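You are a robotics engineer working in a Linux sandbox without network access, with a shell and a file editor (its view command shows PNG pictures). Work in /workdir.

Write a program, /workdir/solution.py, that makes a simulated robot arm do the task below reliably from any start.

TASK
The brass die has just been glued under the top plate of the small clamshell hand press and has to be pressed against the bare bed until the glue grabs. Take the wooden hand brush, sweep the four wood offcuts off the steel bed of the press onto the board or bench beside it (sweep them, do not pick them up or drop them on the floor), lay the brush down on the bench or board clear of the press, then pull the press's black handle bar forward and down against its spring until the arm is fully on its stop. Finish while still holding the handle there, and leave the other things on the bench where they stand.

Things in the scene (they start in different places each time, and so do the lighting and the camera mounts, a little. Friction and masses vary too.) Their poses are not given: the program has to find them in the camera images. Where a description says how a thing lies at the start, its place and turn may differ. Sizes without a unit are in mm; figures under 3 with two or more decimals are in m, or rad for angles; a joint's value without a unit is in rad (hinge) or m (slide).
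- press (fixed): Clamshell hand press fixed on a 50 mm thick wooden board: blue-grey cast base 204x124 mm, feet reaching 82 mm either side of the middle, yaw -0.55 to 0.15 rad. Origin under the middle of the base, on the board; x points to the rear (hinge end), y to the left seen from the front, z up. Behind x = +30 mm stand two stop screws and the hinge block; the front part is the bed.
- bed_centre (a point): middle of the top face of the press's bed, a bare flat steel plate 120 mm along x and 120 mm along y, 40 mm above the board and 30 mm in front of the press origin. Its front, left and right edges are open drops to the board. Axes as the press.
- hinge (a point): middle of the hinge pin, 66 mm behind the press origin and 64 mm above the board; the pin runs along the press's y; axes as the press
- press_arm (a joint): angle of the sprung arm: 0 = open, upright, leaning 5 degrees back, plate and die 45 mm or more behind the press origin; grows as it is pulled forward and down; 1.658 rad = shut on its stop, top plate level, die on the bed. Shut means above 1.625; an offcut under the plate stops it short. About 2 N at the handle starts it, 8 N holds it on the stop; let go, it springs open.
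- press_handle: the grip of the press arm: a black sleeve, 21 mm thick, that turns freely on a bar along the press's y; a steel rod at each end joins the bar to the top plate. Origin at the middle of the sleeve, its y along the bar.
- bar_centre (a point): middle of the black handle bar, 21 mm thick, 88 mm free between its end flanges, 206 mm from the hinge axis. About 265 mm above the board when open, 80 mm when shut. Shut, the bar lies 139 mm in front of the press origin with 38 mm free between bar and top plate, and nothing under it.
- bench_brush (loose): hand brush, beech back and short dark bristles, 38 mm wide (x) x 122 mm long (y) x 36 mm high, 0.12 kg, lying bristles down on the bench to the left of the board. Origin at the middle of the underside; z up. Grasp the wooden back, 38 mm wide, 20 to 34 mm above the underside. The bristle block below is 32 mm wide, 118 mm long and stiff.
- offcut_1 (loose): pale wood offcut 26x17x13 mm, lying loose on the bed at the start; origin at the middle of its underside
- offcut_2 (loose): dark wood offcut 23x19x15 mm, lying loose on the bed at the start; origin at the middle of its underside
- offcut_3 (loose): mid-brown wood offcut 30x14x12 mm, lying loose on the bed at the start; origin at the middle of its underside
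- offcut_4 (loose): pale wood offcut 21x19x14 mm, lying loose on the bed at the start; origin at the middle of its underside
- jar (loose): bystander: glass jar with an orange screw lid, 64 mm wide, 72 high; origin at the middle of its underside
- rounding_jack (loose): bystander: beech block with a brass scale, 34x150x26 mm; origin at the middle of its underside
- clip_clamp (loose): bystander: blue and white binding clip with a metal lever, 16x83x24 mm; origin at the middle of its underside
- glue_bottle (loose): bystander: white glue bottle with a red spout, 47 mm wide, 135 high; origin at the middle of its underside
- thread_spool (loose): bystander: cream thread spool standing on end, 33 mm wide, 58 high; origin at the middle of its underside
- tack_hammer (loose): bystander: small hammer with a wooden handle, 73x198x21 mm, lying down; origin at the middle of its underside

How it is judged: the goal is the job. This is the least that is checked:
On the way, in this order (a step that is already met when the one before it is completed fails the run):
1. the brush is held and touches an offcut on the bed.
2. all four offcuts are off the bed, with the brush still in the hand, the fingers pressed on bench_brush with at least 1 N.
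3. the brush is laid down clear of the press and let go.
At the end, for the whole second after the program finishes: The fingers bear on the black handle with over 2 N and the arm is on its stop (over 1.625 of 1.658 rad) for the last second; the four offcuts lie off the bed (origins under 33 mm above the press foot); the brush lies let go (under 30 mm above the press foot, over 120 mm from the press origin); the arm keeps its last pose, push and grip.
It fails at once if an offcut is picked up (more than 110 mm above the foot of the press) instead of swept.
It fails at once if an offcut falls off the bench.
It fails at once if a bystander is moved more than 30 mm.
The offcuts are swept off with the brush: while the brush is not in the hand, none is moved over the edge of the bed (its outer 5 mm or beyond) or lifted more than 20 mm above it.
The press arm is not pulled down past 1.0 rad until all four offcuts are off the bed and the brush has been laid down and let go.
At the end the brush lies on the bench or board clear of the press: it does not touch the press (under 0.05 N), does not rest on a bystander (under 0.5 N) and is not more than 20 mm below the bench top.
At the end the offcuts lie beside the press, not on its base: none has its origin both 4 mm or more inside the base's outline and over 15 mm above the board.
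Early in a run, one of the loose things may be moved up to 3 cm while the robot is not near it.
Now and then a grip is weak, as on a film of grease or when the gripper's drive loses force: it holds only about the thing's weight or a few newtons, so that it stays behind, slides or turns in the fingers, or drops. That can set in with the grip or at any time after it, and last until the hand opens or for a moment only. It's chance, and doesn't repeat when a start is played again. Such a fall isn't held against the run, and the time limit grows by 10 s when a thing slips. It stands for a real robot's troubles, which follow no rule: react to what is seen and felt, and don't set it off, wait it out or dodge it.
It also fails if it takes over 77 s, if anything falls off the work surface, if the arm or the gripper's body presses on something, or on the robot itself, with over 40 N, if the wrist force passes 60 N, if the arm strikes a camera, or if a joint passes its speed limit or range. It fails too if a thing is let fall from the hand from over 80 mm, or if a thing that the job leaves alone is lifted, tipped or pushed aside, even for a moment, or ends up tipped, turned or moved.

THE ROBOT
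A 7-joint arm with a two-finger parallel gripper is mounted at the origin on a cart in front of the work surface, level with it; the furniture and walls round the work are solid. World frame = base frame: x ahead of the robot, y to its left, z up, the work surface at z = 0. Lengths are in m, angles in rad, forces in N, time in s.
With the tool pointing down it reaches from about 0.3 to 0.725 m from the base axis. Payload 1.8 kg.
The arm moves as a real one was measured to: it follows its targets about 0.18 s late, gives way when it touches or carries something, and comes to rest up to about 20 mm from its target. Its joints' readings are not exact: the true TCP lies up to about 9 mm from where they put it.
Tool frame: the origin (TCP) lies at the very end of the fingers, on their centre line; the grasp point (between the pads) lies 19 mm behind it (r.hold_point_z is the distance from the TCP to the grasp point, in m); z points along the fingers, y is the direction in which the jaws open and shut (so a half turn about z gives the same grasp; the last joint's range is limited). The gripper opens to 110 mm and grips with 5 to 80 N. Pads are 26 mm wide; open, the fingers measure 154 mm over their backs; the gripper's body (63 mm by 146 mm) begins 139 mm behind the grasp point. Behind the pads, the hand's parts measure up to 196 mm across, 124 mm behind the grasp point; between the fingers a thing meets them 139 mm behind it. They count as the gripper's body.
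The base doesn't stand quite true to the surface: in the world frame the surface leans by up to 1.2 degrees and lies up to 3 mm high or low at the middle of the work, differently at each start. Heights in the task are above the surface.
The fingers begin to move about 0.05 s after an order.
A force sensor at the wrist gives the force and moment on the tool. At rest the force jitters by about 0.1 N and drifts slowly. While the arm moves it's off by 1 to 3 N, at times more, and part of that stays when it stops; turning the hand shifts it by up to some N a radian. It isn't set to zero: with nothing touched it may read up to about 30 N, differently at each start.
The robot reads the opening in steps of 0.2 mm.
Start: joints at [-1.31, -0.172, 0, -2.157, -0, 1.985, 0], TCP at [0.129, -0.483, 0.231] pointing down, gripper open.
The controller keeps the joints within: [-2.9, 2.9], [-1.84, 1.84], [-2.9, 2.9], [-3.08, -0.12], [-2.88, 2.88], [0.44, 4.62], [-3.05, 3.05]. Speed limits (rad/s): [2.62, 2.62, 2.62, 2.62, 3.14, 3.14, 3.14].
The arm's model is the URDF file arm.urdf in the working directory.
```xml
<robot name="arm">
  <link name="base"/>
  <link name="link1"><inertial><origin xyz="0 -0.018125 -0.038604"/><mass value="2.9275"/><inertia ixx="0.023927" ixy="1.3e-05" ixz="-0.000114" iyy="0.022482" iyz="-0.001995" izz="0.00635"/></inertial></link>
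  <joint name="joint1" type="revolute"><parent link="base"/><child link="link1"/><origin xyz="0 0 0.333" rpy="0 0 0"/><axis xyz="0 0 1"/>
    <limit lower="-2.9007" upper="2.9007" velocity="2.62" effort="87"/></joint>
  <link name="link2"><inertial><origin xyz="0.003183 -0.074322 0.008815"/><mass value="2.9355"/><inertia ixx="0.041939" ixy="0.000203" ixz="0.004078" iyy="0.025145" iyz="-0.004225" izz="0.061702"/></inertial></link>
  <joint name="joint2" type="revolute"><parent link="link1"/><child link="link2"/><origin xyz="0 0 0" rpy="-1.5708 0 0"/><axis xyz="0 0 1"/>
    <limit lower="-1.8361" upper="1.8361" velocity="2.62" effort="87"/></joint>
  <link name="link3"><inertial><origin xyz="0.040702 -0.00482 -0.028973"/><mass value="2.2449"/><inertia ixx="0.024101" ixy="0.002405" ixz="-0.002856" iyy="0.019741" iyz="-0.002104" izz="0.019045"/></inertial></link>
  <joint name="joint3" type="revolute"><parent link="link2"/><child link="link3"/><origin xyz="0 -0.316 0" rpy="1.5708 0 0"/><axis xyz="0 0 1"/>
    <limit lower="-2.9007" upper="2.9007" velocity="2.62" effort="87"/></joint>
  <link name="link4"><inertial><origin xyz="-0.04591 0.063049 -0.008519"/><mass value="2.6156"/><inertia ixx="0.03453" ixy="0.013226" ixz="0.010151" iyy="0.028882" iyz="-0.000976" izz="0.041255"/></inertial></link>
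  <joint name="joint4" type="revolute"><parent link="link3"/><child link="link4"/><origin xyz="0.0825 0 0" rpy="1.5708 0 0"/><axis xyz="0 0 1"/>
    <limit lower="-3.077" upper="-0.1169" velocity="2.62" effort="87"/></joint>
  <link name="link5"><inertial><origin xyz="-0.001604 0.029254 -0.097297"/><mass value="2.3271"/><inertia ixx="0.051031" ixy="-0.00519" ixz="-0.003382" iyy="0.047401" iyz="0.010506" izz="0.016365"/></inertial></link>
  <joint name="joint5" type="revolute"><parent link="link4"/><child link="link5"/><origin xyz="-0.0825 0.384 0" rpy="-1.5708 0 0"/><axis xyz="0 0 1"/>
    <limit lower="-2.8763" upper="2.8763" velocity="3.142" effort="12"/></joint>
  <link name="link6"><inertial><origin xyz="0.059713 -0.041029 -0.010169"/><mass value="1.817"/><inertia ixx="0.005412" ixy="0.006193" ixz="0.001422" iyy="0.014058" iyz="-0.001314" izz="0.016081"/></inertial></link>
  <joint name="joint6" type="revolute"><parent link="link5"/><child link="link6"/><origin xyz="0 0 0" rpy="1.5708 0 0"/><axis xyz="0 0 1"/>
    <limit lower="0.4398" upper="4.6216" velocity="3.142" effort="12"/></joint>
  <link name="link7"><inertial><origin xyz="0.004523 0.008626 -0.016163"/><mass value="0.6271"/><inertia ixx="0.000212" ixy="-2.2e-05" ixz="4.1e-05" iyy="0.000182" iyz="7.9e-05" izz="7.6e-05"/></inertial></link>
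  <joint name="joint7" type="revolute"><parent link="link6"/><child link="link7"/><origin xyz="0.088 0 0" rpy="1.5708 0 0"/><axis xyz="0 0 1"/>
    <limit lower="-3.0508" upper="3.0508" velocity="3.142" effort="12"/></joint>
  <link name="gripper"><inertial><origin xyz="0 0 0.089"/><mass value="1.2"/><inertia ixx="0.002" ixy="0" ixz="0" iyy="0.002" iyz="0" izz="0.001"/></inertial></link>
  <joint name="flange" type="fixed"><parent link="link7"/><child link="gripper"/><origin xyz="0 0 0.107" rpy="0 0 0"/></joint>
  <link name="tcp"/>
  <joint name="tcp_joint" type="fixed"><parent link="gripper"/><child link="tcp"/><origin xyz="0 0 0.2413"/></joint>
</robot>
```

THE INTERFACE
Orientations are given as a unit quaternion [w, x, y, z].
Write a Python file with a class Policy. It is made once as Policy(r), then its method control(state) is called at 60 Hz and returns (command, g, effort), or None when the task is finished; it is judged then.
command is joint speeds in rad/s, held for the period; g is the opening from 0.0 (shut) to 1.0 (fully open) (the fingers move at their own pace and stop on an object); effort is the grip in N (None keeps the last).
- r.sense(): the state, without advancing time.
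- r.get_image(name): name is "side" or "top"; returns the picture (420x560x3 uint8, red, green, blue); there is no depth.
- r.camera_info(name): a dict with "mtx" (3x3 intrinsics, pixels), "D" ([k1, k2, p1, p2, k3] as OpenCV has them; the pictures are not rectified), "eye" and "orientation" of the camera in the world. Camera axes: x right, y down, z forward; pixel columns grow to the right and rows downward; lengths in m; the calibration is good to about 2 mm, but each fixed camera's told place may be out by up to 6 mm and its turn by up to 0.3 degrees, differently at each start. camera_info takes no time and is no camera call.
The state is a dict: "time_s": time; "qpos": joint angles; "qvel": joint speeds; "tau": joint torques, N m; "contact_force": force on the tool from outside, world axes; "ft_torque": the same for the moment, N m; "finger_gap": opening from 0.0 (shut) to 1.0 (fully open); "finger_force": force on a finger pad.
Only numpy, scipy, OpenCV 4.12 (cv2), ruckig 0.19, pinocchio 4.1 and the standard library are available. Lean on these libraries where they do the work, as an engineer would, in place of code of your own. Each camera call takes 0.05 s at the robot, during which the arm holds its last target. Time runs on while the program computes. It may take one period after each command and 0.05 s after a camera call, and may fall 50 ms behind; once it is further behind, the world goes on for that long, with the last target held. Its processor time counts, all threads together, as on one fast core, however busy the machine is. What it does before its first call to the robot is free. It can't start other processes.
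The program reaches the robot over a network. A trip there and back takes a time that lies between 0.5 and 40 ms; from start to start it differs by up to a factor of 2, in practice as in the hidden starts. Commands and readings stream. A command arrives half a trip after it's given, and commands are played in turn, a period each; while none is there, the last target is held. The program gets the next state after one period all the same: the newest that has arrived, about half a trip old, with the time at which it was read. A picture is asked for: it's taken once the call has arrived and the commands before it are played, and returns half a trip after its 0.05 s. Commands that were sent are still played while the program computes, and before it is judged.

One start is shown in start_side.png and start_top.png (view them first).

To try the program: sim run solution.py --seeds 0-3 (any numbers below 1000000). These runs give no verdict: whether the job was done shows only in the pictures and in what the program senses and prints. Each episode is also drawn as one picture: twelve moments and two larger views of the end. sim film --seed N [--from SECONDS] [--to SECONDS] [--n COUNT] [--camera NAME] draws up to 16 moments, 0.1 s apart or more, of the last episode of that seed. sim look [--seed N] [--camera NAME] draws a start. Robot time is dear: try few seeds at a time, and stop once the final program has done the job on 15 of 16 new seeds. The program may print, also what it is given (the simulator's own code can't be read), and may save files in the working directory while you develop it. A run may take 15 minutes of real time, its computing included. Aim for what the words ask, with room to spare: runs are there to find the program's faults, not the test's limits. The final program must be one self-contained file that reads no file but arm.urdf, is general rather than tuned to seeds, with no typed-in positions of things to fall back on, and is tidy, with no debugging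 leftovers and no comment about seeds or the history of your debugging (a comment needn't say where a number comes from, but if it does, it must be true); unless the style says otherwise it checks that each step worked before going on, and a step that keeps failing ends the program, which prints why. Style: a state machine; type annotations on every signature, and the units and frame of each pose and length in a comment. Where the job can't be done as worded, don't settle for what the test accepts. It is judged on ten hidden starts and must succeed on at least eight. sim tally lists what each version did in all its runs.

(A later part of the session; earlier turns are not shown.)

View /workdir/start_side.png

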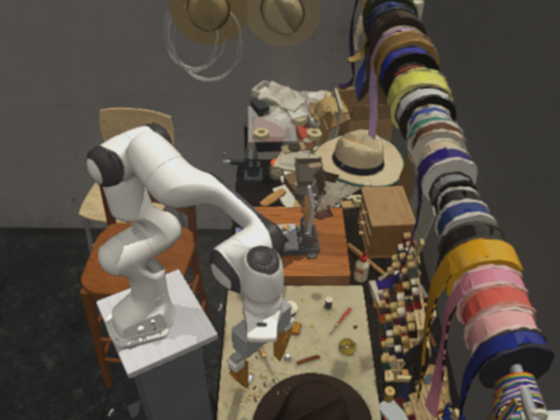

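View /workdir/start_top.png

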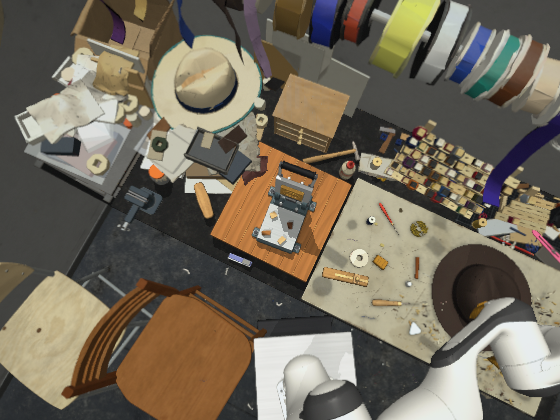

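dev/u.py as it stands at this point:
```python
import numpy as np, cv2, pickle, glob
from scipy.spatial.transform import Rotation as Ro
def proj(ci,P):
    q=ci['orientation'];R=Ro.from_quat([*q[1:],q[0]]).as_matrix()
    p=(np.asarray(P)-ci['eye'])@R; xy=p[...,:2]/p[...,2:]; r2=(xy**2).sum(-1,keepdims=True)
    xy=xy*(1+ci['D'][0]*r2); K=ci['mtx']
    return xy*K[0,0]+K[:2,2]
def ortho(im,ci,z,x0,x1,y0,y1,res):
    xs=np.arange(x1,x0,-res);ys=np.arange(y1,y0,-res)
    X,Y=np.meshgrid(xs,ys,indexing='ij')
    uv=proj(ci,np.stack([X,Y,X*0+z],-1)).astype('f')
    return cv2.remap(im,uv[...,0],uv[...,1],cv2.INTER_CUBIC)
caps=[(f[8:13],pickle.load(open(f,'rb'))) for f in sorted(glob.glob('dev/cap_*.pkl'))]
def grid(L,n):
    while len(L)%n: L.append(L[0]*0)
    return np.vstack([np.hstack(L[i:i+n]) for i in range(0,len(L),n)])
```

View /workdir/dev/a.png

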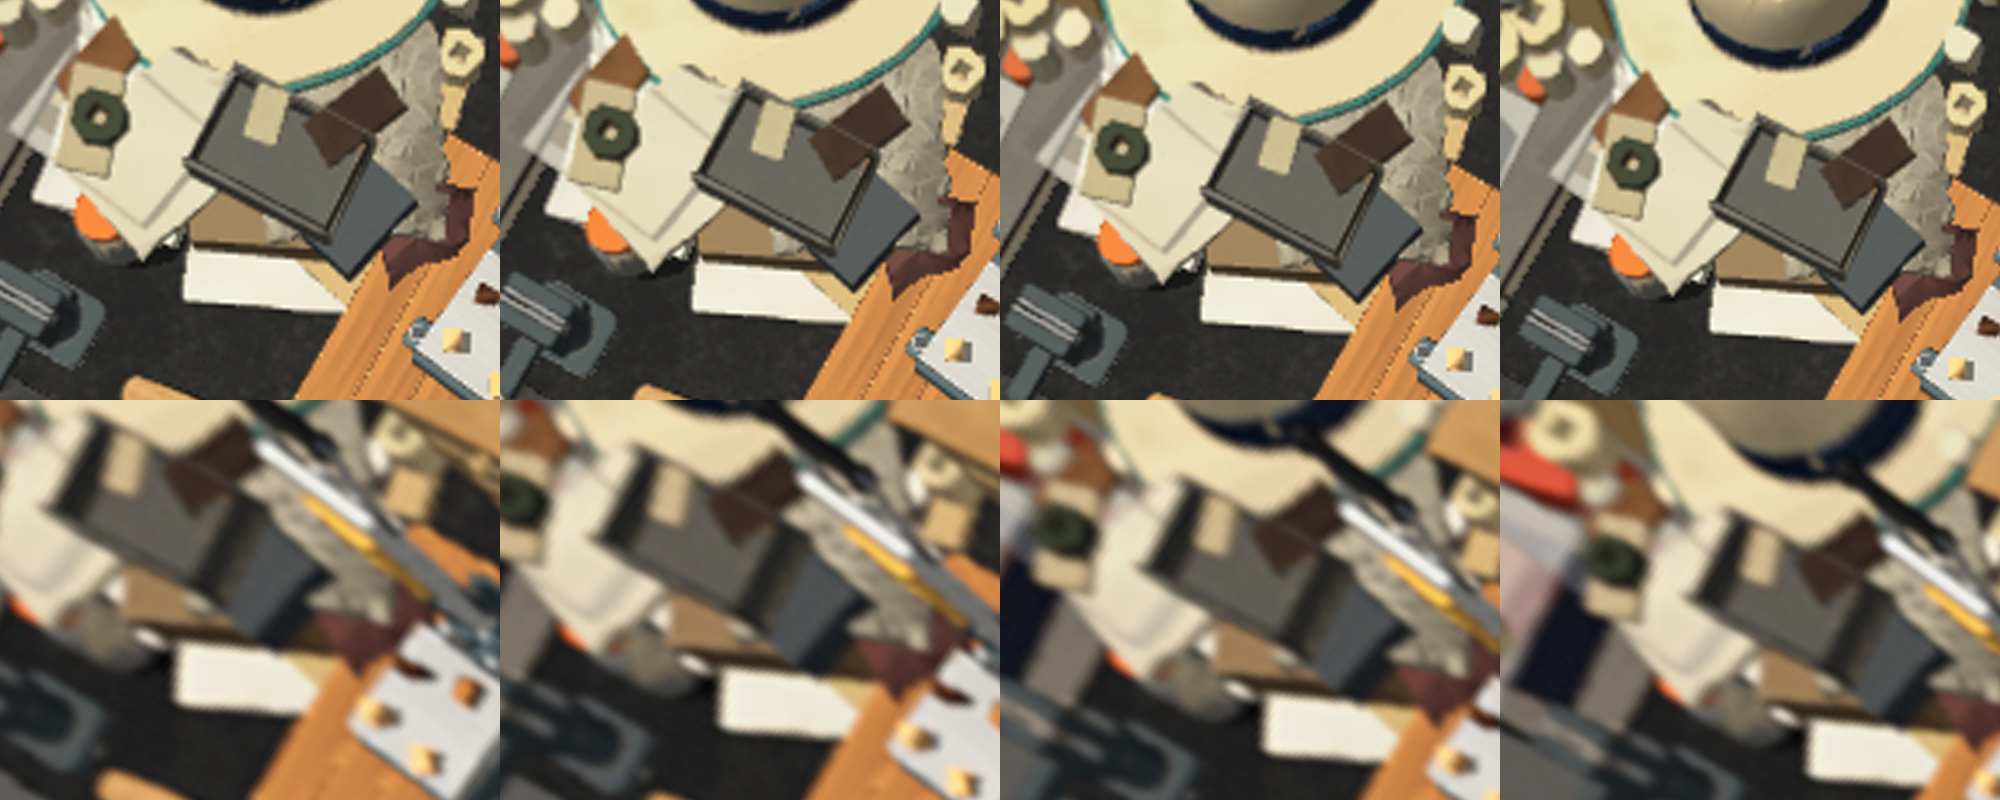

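```bash
cd /workdir; cat > dev/show.py <<'E'
import sys;sys.path.insert(0,'dev');sys.path.insert(0,'.')
from solution import *
from u import grid
import pickle
np.set_printoptions(precision=1,suppress=True,linewidth=200)
if sys.argv[1]=='log':
    d=pickle.load(open(f'dev/log_{sys.argv[2]}.pkl','rb'));P=Frame(*d['press']);f0=d['log'][0]['contact_force'];a,b,n=map(float,sys.argv[3:6])
    for l in d['log'][::int(n)]:
        if a<=l['time_s']<=b: print(l['tag'][:8],'%.2f'%l['time_s'],P.to_local(l['tcp'])*1e3,(l['tcp']-l['ref'])@rot_z(P.yaw)*1e3,(l['contact_force']-f0)@rot_z(P.yaw),'%.1f %.1f'%(l['finger_gap']*110,l['finger_force']))
else:
    L=[]
    for k in sys.argv[2:]:
        d=pickle.load(open(f'dev/log_{k}.pkl','rb'));P=Frame(*d['press']);ims=d['ims']
        if sys.argv[1]=='last': ims=ims[-2:-1]
        for tag,t,rgb,ci in ims:
            if sys.argv[1]=='last': o=Plan(Picture(rgb,ci),Frame(P.to_world((-.03,0,.02)),P.yaw),.13,.19,.0008).rgb[::-1,::-1,::-1].copy()
            else: o=cv2.resize(rgb[100:340,110:390,::-1],None,fx=1.75,fy=1.75,interpolation=cv2.INTER_CUBIC)
            cv2.putText(o,f'{k} {t:.1f}',(5,20),0,.6,(0,255,0),2);L.append(o)
    cv2.imwrite('dev/a.png',grid(L,4))
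E
python3 dev/show.py all 28171; python3 dev/show.py log 28171 0 40 15
```

View /workdir/dev/a.png

View /workdir/pics/film_20_0.png

```text
SURVEY 0.00 [  35.6 -681.2  180.1] [0. 0. 0.] [0. 0. 0.] 110.0 0.0
FEEL_BOA 0.46 [  35.3 -679.7  178.9] [ 0.1 -2.2 -0.9] [ 0.1 -1.9  0.3] 68.0 0.0
FEEL_BOA 0.71 [  32.1 -626.8  174.1] [  2.8 -11.3  -0.3] [-1.2 -5.7  1. ] 1.1 0.0
FEEL_BOA 0.96 [  17.4 -478.5  163. ] [ 2.3 -9.8  1.4] [-0.5 -4.3 -0.7] 0.5 0.0
FEEL_BOA 1.21 [  -4.2 -299.3  147.1] [-2.  -9.8  1. ] [-1.4  4.3 -1. ] 0.5 0.0
FEEL_BOA 1.46 [ -13.  -160.7  132.4] [ 2.2 -6.4 -1.9] [-0.4  1.3 -1.5] 0.5 0.0
FEEL_BOA 1.71 [ -19.1 -104.6  126.7] [ 0.7  1.7 -0.6] [-1.   1.7  1.1] 0.5 0.0
FEEL_BOA 1.96 [ -20.9 -106.6   75.8] [-0.9 -1.6  8.2] [ 1.4 -1.3  0.3] 0.5 0.0
FEEL_BOA 2.21 [ -21.1 -106.6   16.9] [-1.1 -1.6 -8.3] [-1.3 -1.1 -2.9] 0.5 0.0
FEEL_BOA 2.46 [ -18.9 -104.5   28.1] [1.1 0.5 3.1] [-1.2 -0.9  0.1] 0.5 0.0
FEEL_BOA 2.71 [ -20.4 -105.6   23.8] [-0.4 -0.6  2.4] [-1.4 -0.6 -0.6] 0.5 0.0
FEEL_BOA 2.96 [ -20.3 -105.3    9.5] [-0.3 -0.3 -0.8] [-1.  -0.7  0.2] 0.5 0.0
FEEL_BOA 3.21 [ -19.8 -104.8    4.7] [0.  0.  0.1] [-2.9 -2.8  8.7] 0.5 4.6
FEEL_BOA 3.46 [ -19.4 -104.5   24.1] [ 0.4  0.4 -7.5] [-1.  -0.6 -2.3] 0.5 0.0
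FEEL_BOA 3.71 [ -20.  -104.7   98.9] [-0.1  0.3 -2.1] [ 0.1 -2.   1.5] 0.5 0.0
LOOK 3.96 [ -21.1 -105.5  134.1] [-1.1 -0.5  4.1] [-1.6 -0.8  0.7] 0.5 0.0
LOOK 4.21 [-27.2 -94.8 130. ] [ 3.7 -8.9 -7.2] [ 2.  -3.1 -1. ] 70.3 0.0
LOOK 4.46 [-66.8 -22.2 161.5] [ 1.4 -1.4 -0.6] [-1.5  2.8 -0.8] 78.0 0.0
LOOK 4.71 [-94.4  11.5 171.6] [ 4.1 -1.1  1.6] [ 1.5 -3.1  0.7] 78.0 0.0
LOOK 4.96 [-172.3   59.6  167.9] [ 11.1 -10.6  -2.1] [ 1.3 -1.6  0.9] 78.0 0.0
LOOK 5.21 [-284.6  137.8  170.1] [-1.9  0.2  0.1] [-1.6 -0.6 -1.1] 78.0 0.0
LOOK 5.46 [-320.6  165.5  168.8] [ 1.6  1.1 -1.2] [-1.9 -0.1 -0. ] 78.0 0.0
GRASP_BR 5.71 [-320.9  165.7  170.1] [1.9 0.9 0.1] [-0.1 -1.1  0.1] 78.0 0.0
GRASP_BR 6.02 [-319.3  165.8  167.8] [-3.6 -3.3  1.6] [-2.8 -1.5  1.1] 82.0 0.0
GRASP_BR 6.27 [-271.9  193.7  143.1] [-7.5 -6.9  3.9] [-3.1 -4.   0.7] 82.0 0.0
GRASP_BR 6.52 [-195.5  242.5  103.3] [-1.2 -1.1  1. ] [-0.3 -3.  -1.9] 82.0 0.0
GRASP_BR 6.77 [-160.8  265.5   82.8] [ 1.5  2.2 -1. ] [ 0.4 -0.4 -0.1] 82.0 0.0
GRASP_BR 7.02 [-161.6  262.9   49.9] [-0.2 -0.8  7.2] [-1.1 -1.2  1.2] 82.0 0.0
GRASP_BR 7.27 [-161.8  262.3   15.7] [-0.4 -1.5 -6.3] [-1.3 -1.5 -1.6] 82.0 0.0
GRASP_BR 7.52 [-160.8  265.1   23.3] [0.6 1.3 1.3] [-0.7 -0.5  0.3] 82.0 0.0
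GRASP_BR 7.77 [-161.2  264.    20.7] [0.2 0.2 2.3] [-1.2 -0.4  0.4] 82.0 0.0
GRASP_BR 8.02 [-161.5  263.1    8.1] [-0.1 -0.7  0.7] [-0.7 -1.3 -0.3] 82.0 0.0
GRASP_BR 8.27 [-161.4  263.5   -2.8] [ 0.  -0.3  1.1] [-0.7 -0.6 -0. ] 82.0 0.0
GRASP_BR 8.52 [-161.4  263.6  -13.6] [ 0.  -0.2  1.5] [-1.5 -0.4  0.1] 82.0 0.0
GRASP_BR 8.77 [-161.3  263.6  -25.6] [ 0.1 -0.1  0.8] [-0.   0.  -0.4] 82.0 0.0
GRASP_BR 9.02 [-161.3  263.9  -36.6] [0.2 0.1 1.1] [-0.9 -1.1  0.5] 82.0 0.0
GRASP_BR 9.27 [-161.   264.5  -38.6] [ 0.1  0.3 -0.3] [-0.6 -1.  -0.6] 82.0 0.2
GRASP_BR 9.52 [-161.2  264.   -26.1] [0.2 0.2 0.9] [-0.8 -0.9  0.2] 82.0 0.0
GRASP_BR 9.77 [-161.3  263.9  -26.3] [0.1 0.1 0.7] [-0.7 -0.9 -0.3] 40.1 0.0
SWEEP 10.02 [-161.3  263.9  -26.3] [0.2 0.1 0.7] [-0.6 -0.9 -0.6] 34.7 60.0
SWEEP 10.27 [-161.4  263.6  -23.7] [ 0.  -0.2 -5.3] [-1.2 -1.6 -3.9] 34.7 60.0
SWEEP 10.52 [-161.3  263.8   26.3] [ 0.1 -0.  -8.9] [ 0.1 -1.3 -1.9] 34.7 60.0
SWEEP 10.77 [-161.4  263.    88.7] [-0.7  0.2  4.4] [-1.6 -1.5  2. ] 34.7 60.0
SWEEP 11.02 [-145.1  239.4   86. ] [-4.3  6.2 -3.6] [-1.1  1.  -1.1] 34.7 60.0
SWEEP 11.27 [-95.3 170.2  86.9] [ 0.3  4.4 -2.8] [-1.  -1.5 -0.2] 34.7 60.0
SWEEP 11.52 [-55.7 103.2  93. ] [-1.1 -1.6  3.4] [ 0.1 -3.2 -2.3] 34.7 60.0
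SWEEP 11.77 [-45.2  84.5  88.8] [-3.2 -1.5 -0.9] [-0.4 -1.6 -1.8] 34.7 60.0
SWEEP 12.02 [-43.7  85.4  87.4] [-2.7 -0.6  1.3] [-0.8 -1.3 -1.2] 34.7 60.0
SWEEP 12.27 [-37.   86.5  71.1] [-0.2  0.5  0.6] [-1.6 -0.5 -1.7] 34.7 60.0
SWEEP 12.52 [-34.6  87.1  62.2] [ 0.4  1.1 -1.6] [-0.6 -0.1 -1.5] 34.7 60.0
SWEEP 12.77 [-34.3  87.7  63.9] [0.7 1.7 0.1] [-0.9 -0.6 -1.2] 34.7 60.0
SWEEP 13.02 [-34.5  87.2  63.5] [ 0.5  1.2 -0.3] [-0.6 -0.7 -1.4] 34.7 60.0
SWEEP 13.27 [-34.6  87.2  63.4] [ 0.4  1.2 -0.4] [-0.8 -0.7 -1.3] 34.7 60.0
SWEEP 13.52 [-34.6  87.1  63.4] [ 0.4  1.1 -0.4] [-0.9 -0.7 -1.2] 34.7 60.0
SWEEP 13.77 [-35.8  77.3  63.7] [-0.8  2.2  0.1] [-1.2 -0.3 -0.1] 34.7 60.0
SWEEP 14.02 [-35.   49.8  64.2] [ 0.  -0.3  0.9] [-1.5 -1.5 -0.8] 34.7 60.0
SWEEP 14.27 [-35.9  26.3  63.5] [-0.9  1.1  0.5] [-0.5 -1.3 -1.7] 34.7 60.0
SWEEP 14.52 [-35.3   1.6  63. ] [-0.3  1.5  0.3] [-1.1  0.3 -0.6] 34.7 60.0
SWEEP 14.77 [-35.2 -23.7  62.9] [-0.2  1.1  0.6] [-1.2 -0.3 -0.1] 34.7 60.0
SWEEP 15.02 [-35.6 -48.4  62.6] [-0.6  1.4  0.6] [-0.8 -1.8 -2.4] 34.7 60.0
SWEEP 15.27 [-35.3 -73.6  62.2] [-0.3  1.1  0.5] [-0.9 -0.6 -1.6] 34.7 60.0
SWEEP 15.52 [-35.8 -87.1  62.3] [-0.8 -2.1  0.7] [-1.5 -1.8 -1. ] 34.7 60.0
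LAY_BRUS 15.77 [-34.3 -85.6  66.5] [ 0.7 -0.6 -4.3] [-0.4 -0.5 -3.3] 34.7 60.0
LAY_BRUS 16.02 [-34.4 -84.1  92.6] [ 0.8 -2.1  2.9] [-0.7 -2.5  0.3] 34.7 60.0
LAY_BRUS 16.27 [-38.  -46.6  89.5] [-1.  -8.6 -0.2] [ 0.2 -3.1 -2.1] 34.7 60.0
LAY_BRUS 16.52 [-38.9  35.8  89.3] [ 1.2 -1.2 -0.4] [-2.4  1.4 -0.5] 34.7 60.0
LAY_BRUS 16.77 [-42.8  85.4  88.4] [ 2.6  0.5 -0.5] [-0.6 -0.7 -1. ] 34.7 60.0
LAY_BRUS 17.02 [-70.1 123.8  83. ] [ 4.4 -8.   0. ] [-0.1 -3.2 -0.3] 34.7 60.0
LAY_BRUS 17.27 [-120.5  200.4   74.6] [ 1.1 -3.4  1.4] [-1.2 -0.7  0.5] 34.7 60.0
LAY_BRUS 17.52 [-154.5  255.8   64.6] [ 0.6  0.7 -1.6] [-2.4  2.4 -3.7] 34.7 60.0
LAY_BRUS 17.77 [-160.7  264.4   59.8] [0.4 0.2 3.4] [-1.1 -0.9  0.3] 34.7 60.0
LAY_BRUS 18.02 [-161.1  263.2   31.4] [ 0.  -1.1 -2.3] [-1.9 -0.9 -3.7] 34.7 60.0
LAY_BRUS 18.27 [-160.9  263.9   31.5] [ 0.3 -0.3 -1.5] [-0.7 -0.9 -0.9] 34.7 60.0
LAY_BRUS 18.52 [-160.9  263.9   27.5] [ 0.2 -0.4  3.1] [-1.3 -1.  -0.9] 34.7 60.0
LAY_BRUS 18.77 [-160.9  264.    13.5] [ 0.3 -0.3  0.4] [-0.7 -1.1 -0.9] 34.7 60.0
LAY_BRUS 19.02 [-160.8  264.2    2.4] [ 0.3 -0.1  0.5] [-0.5 -1.1 -1.7] 34.7 60.0
LAY_BRUS 19.27 [-160.8  264.2   -7.7] [ 0.3 -0.   1.7] [-1.6 -1.2 -1.3] 34.7 60.0
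LAY_BRUS 19.52 [-160.8  264.1  -20.1] [ 0.3 -0.2  0.5] [-0.6 -0.7 -0.8] 34.7 60.0
LAY_BRUS 19.77 [-160.7  264.7  -26.5] [ 0.   0.1 -0.1] [-1.2 -1.4  3.6] 35.2 14.7
LAY_BRUS 20.02 [-160.6  264.9  -26.3] [ 0.1  0.3 -0.6] [-1.1 -0.7 -0.8] 55.8 0.0
LAY_BRUS 20.27 [-160.2  266.     7.5] [ 0.6  1.5 -6.4] [ 0.6 -2.1 -1.1] 56.0 0.0
LAY_BRUS 20.52 [-160.9  264.2   68.3] [ 0.3 -0.1  6.2] [-1.4 -1.7  3.2] 56.0 0.0
LOOK 20.77 [-163.4  261.3   65.4] [ 1.8 -0.2 -2.4] [ 0.  -0.6 -2. ] 76.0 0.0
LOOK 21.02 [-210.3  237.3   97.9] [ 7.  11.1 -6.8] [ 0.3  0.6 -1.6] 78.0 0.0
LOOK 21.27 [-292.6  178.6  160.1] [-3.7  0.8  4.9] [-2.5 -1.1  2.6] 78.0 0.0
LOOK 21.52 [-310.7  157.5  170.3] [-0.6 -6.   0.3] [-1.5 -2.4 -0.1] 78.0 0.0
GRASP_HA 21.83 [-308.5  164.   167.4] [ 1.6  0.5 -2.6] [-0.5  0.3  0.2] 78.0 0.0
GRASP_HA 22.08 [-305.9  162.4  172.3] [-2.9  1.7 -1.5] [-1.2 -0.6 -0.1] 64.1 0.0
GRASP_HA 22.33 [-266.9  145.5  192.4] [-4.9  1.2 -3.4] [-1.2  1.6 -0. ] 64.1 0.0
GRASP_HA 22.58 [-190.6  117.   234.2] [-4.4  2.9 -2.3] [-2.4 -2.2  0.5] 64.1 0.0
GRASP_HA 22.83 [-104.1   83.1  281.6] [-4.6  3.5 -1.4] [ 0.1  0.6 -2.1] 64.1 0.0
GRASP_HA 23.08 [-33.2  53.3 319.8] [-1.1  0.5  0.7] [-1.5 -4.8  1.7] 64.1 0.0
GRASP_HA 23.33 [ -4.1  38.6 334.2] [-1.7 -2.3 -0.7] [ 0.3 -3.9  0.1] 64.1 0.0
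GRASP_HA 23.58 [ 23.3  28.5 325.5] [-9.2  3.7  2.3] [-1.1 -0.4  1.1] 64.1 0.0
GRASP_HA 23.83 [ 86.7  -0.5 300.5] [ 5.2 -2.3 -3.1] [ 4.3 -3.3 -1.6] 64.1 0.0
GRASP_HA 24.08 [ 85.7   2.7 303. ] [0.3 2.7 1. ] [-0.8 -2.7 -0.8] 64.1 0.0
GRASP_HA 24.33 [ 84.    1.8 303.8] [-1.4  1.8  1.8] [ 0.2 -3.8  0.3] 64.1 0.0
GRASP_HA 24.58 [ 85.3  -0.7 302.2] [-0.4 -0.7  1. ] [-0.2 -3.2  0.6] 64.1 0.0
GRASP_HA 24.83 [ 87.8   0.2 290.7] [-2.5  0.2  0.3] [-0.1 -2.6 -1.1] 64.1 0.0
GRASP_HA 25.08 [ 95.1  -0.1 276. ] [-1.  -0.1 -0.7] [ 0.1 -2.9 -1.3] 64.1 0.0
GRASP_HA 25.33 [100.3   0.3 263.9] [-1.6  0.3  1.1] [-0.4 -4.  -0.3] 64.1 0.0
GRASP_HA 25.58 [103.2   0.3 256.4] [-0.9  0.3 -1.1] [ 0.1 -3.4 -0.9] 64.1 0.0
GRASP_HA 25.83 [103.3   0.3 256.4] [-0.8  0.3 -1. ] [ 0.1 -3.5 -0.1] 52.4 0.0
GRASP_HA 26.08 [105.    0.3 258.2] [0.9 0.3 0.7] [ 2.6 -2.4  0.4] 16.9 80.0
PULL 26.33 [105.2   0.5 258.3] [-1.9  0.5  1.3] [ 1.4 -4.7 -1.5] 16.9 80.0
PULL 26.58 [105.1   0.4 258.2] [0.3 0.4 0.9] [ 2.5 -3.  -0.6] 16.9 80.0
PULL 26.83 [ 99.5   0.5 258.9] [2.7 0.5 0.4] [ 2.  -4.4 -0.9] 16.9 80.0
PULL 27.08 [ 83.2   0.5 259.9] [2.4 0.5 0.2] [ 4.3 -3.2 -0.4] 16.9 80.0
PULL 27.33 [ 59.    0.5 259. ] [ 2.8  0.5 -0.2] [ 3.3 -2.2 -1.8] 16.9 80.0
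PULL 27.58 [ 28.5   0.5 253.8] [ 4.3  0.5 -0.2] [ 3.3 -2.  -0.5] 16.9 80.0
PULL 27.83 [ -7.9   0.5 241.1] [ 4.8  0.5 -0.5] [ 3.6 -2.   0.3] 16.9 80.0
PULL 28.08 [-44.4   0.5 220.3] [ 5.4  0.5 -0.3] [ 6.6 -1.5  0.8] 16.9 80.2
PULL 28.33 [-76.6   0.5 193.3] [6.2 0.5 0.5] [ 4.  -1.1  3.2] 16.9 80.2
PULL 28.58 [-101.8    0.7  163. ] [6.2 0.7 1.6] [ 5.4 -1.9  3.4] 16.9 80.2
PULL 28.83 [-119.     1.1  132.5] [5.3 1.1 1.9] [ 4.1 -3.9  5.2] 16.9 80.2
PULL 29.08 [-128.7    1.5  106.4] [4.5 1.5 2. ] [ 2.1 -1.9  7. ] 16.9 80.2
PULL 29.33 [-133.3    1.9   87.4] [3.9 1.9 2. ] [ 0.9 -1.4  8.3] 16.9 80.0
PULL 29.58 [-135.     2.    76.2] [3.6 2.  1.9] [-1.4 -1.6  7.5] 16.9 80.0
PULL 29.83 [-135.5    2.1   72. ] [3.4 2.1 2. ] [-1.2 -0.8  7.6] 16.9 80.0
HOLD 30.08 [-135.5    2.1   72. ] [3.5 2.1 2.4] [-1.2 -1.1  8. ] 16.9 80.0
HOLD 30.33 [-135.8    1.8   70.7] [3.2 1.8 1. ] [0.8 1.8 8.3] 16.9 80.0
HOLD 30.58 [-136.4    1.8   65.9] [ 2.6  1.8 -3.8] [ 0.3 -0.2 17.3] 16.9 80.0
HOLD 30.83 [-136.5    1.6   65.7] [ 2.5  1.6 -3.9] [ 1.4  1.7 17.8] 16.9 80.0
HOLD 31.08 [-136.6    1.5   65.3] [ 2.4  1.5 -4.3] [ 1.9  2.  20.3] 16.9 80.0
```

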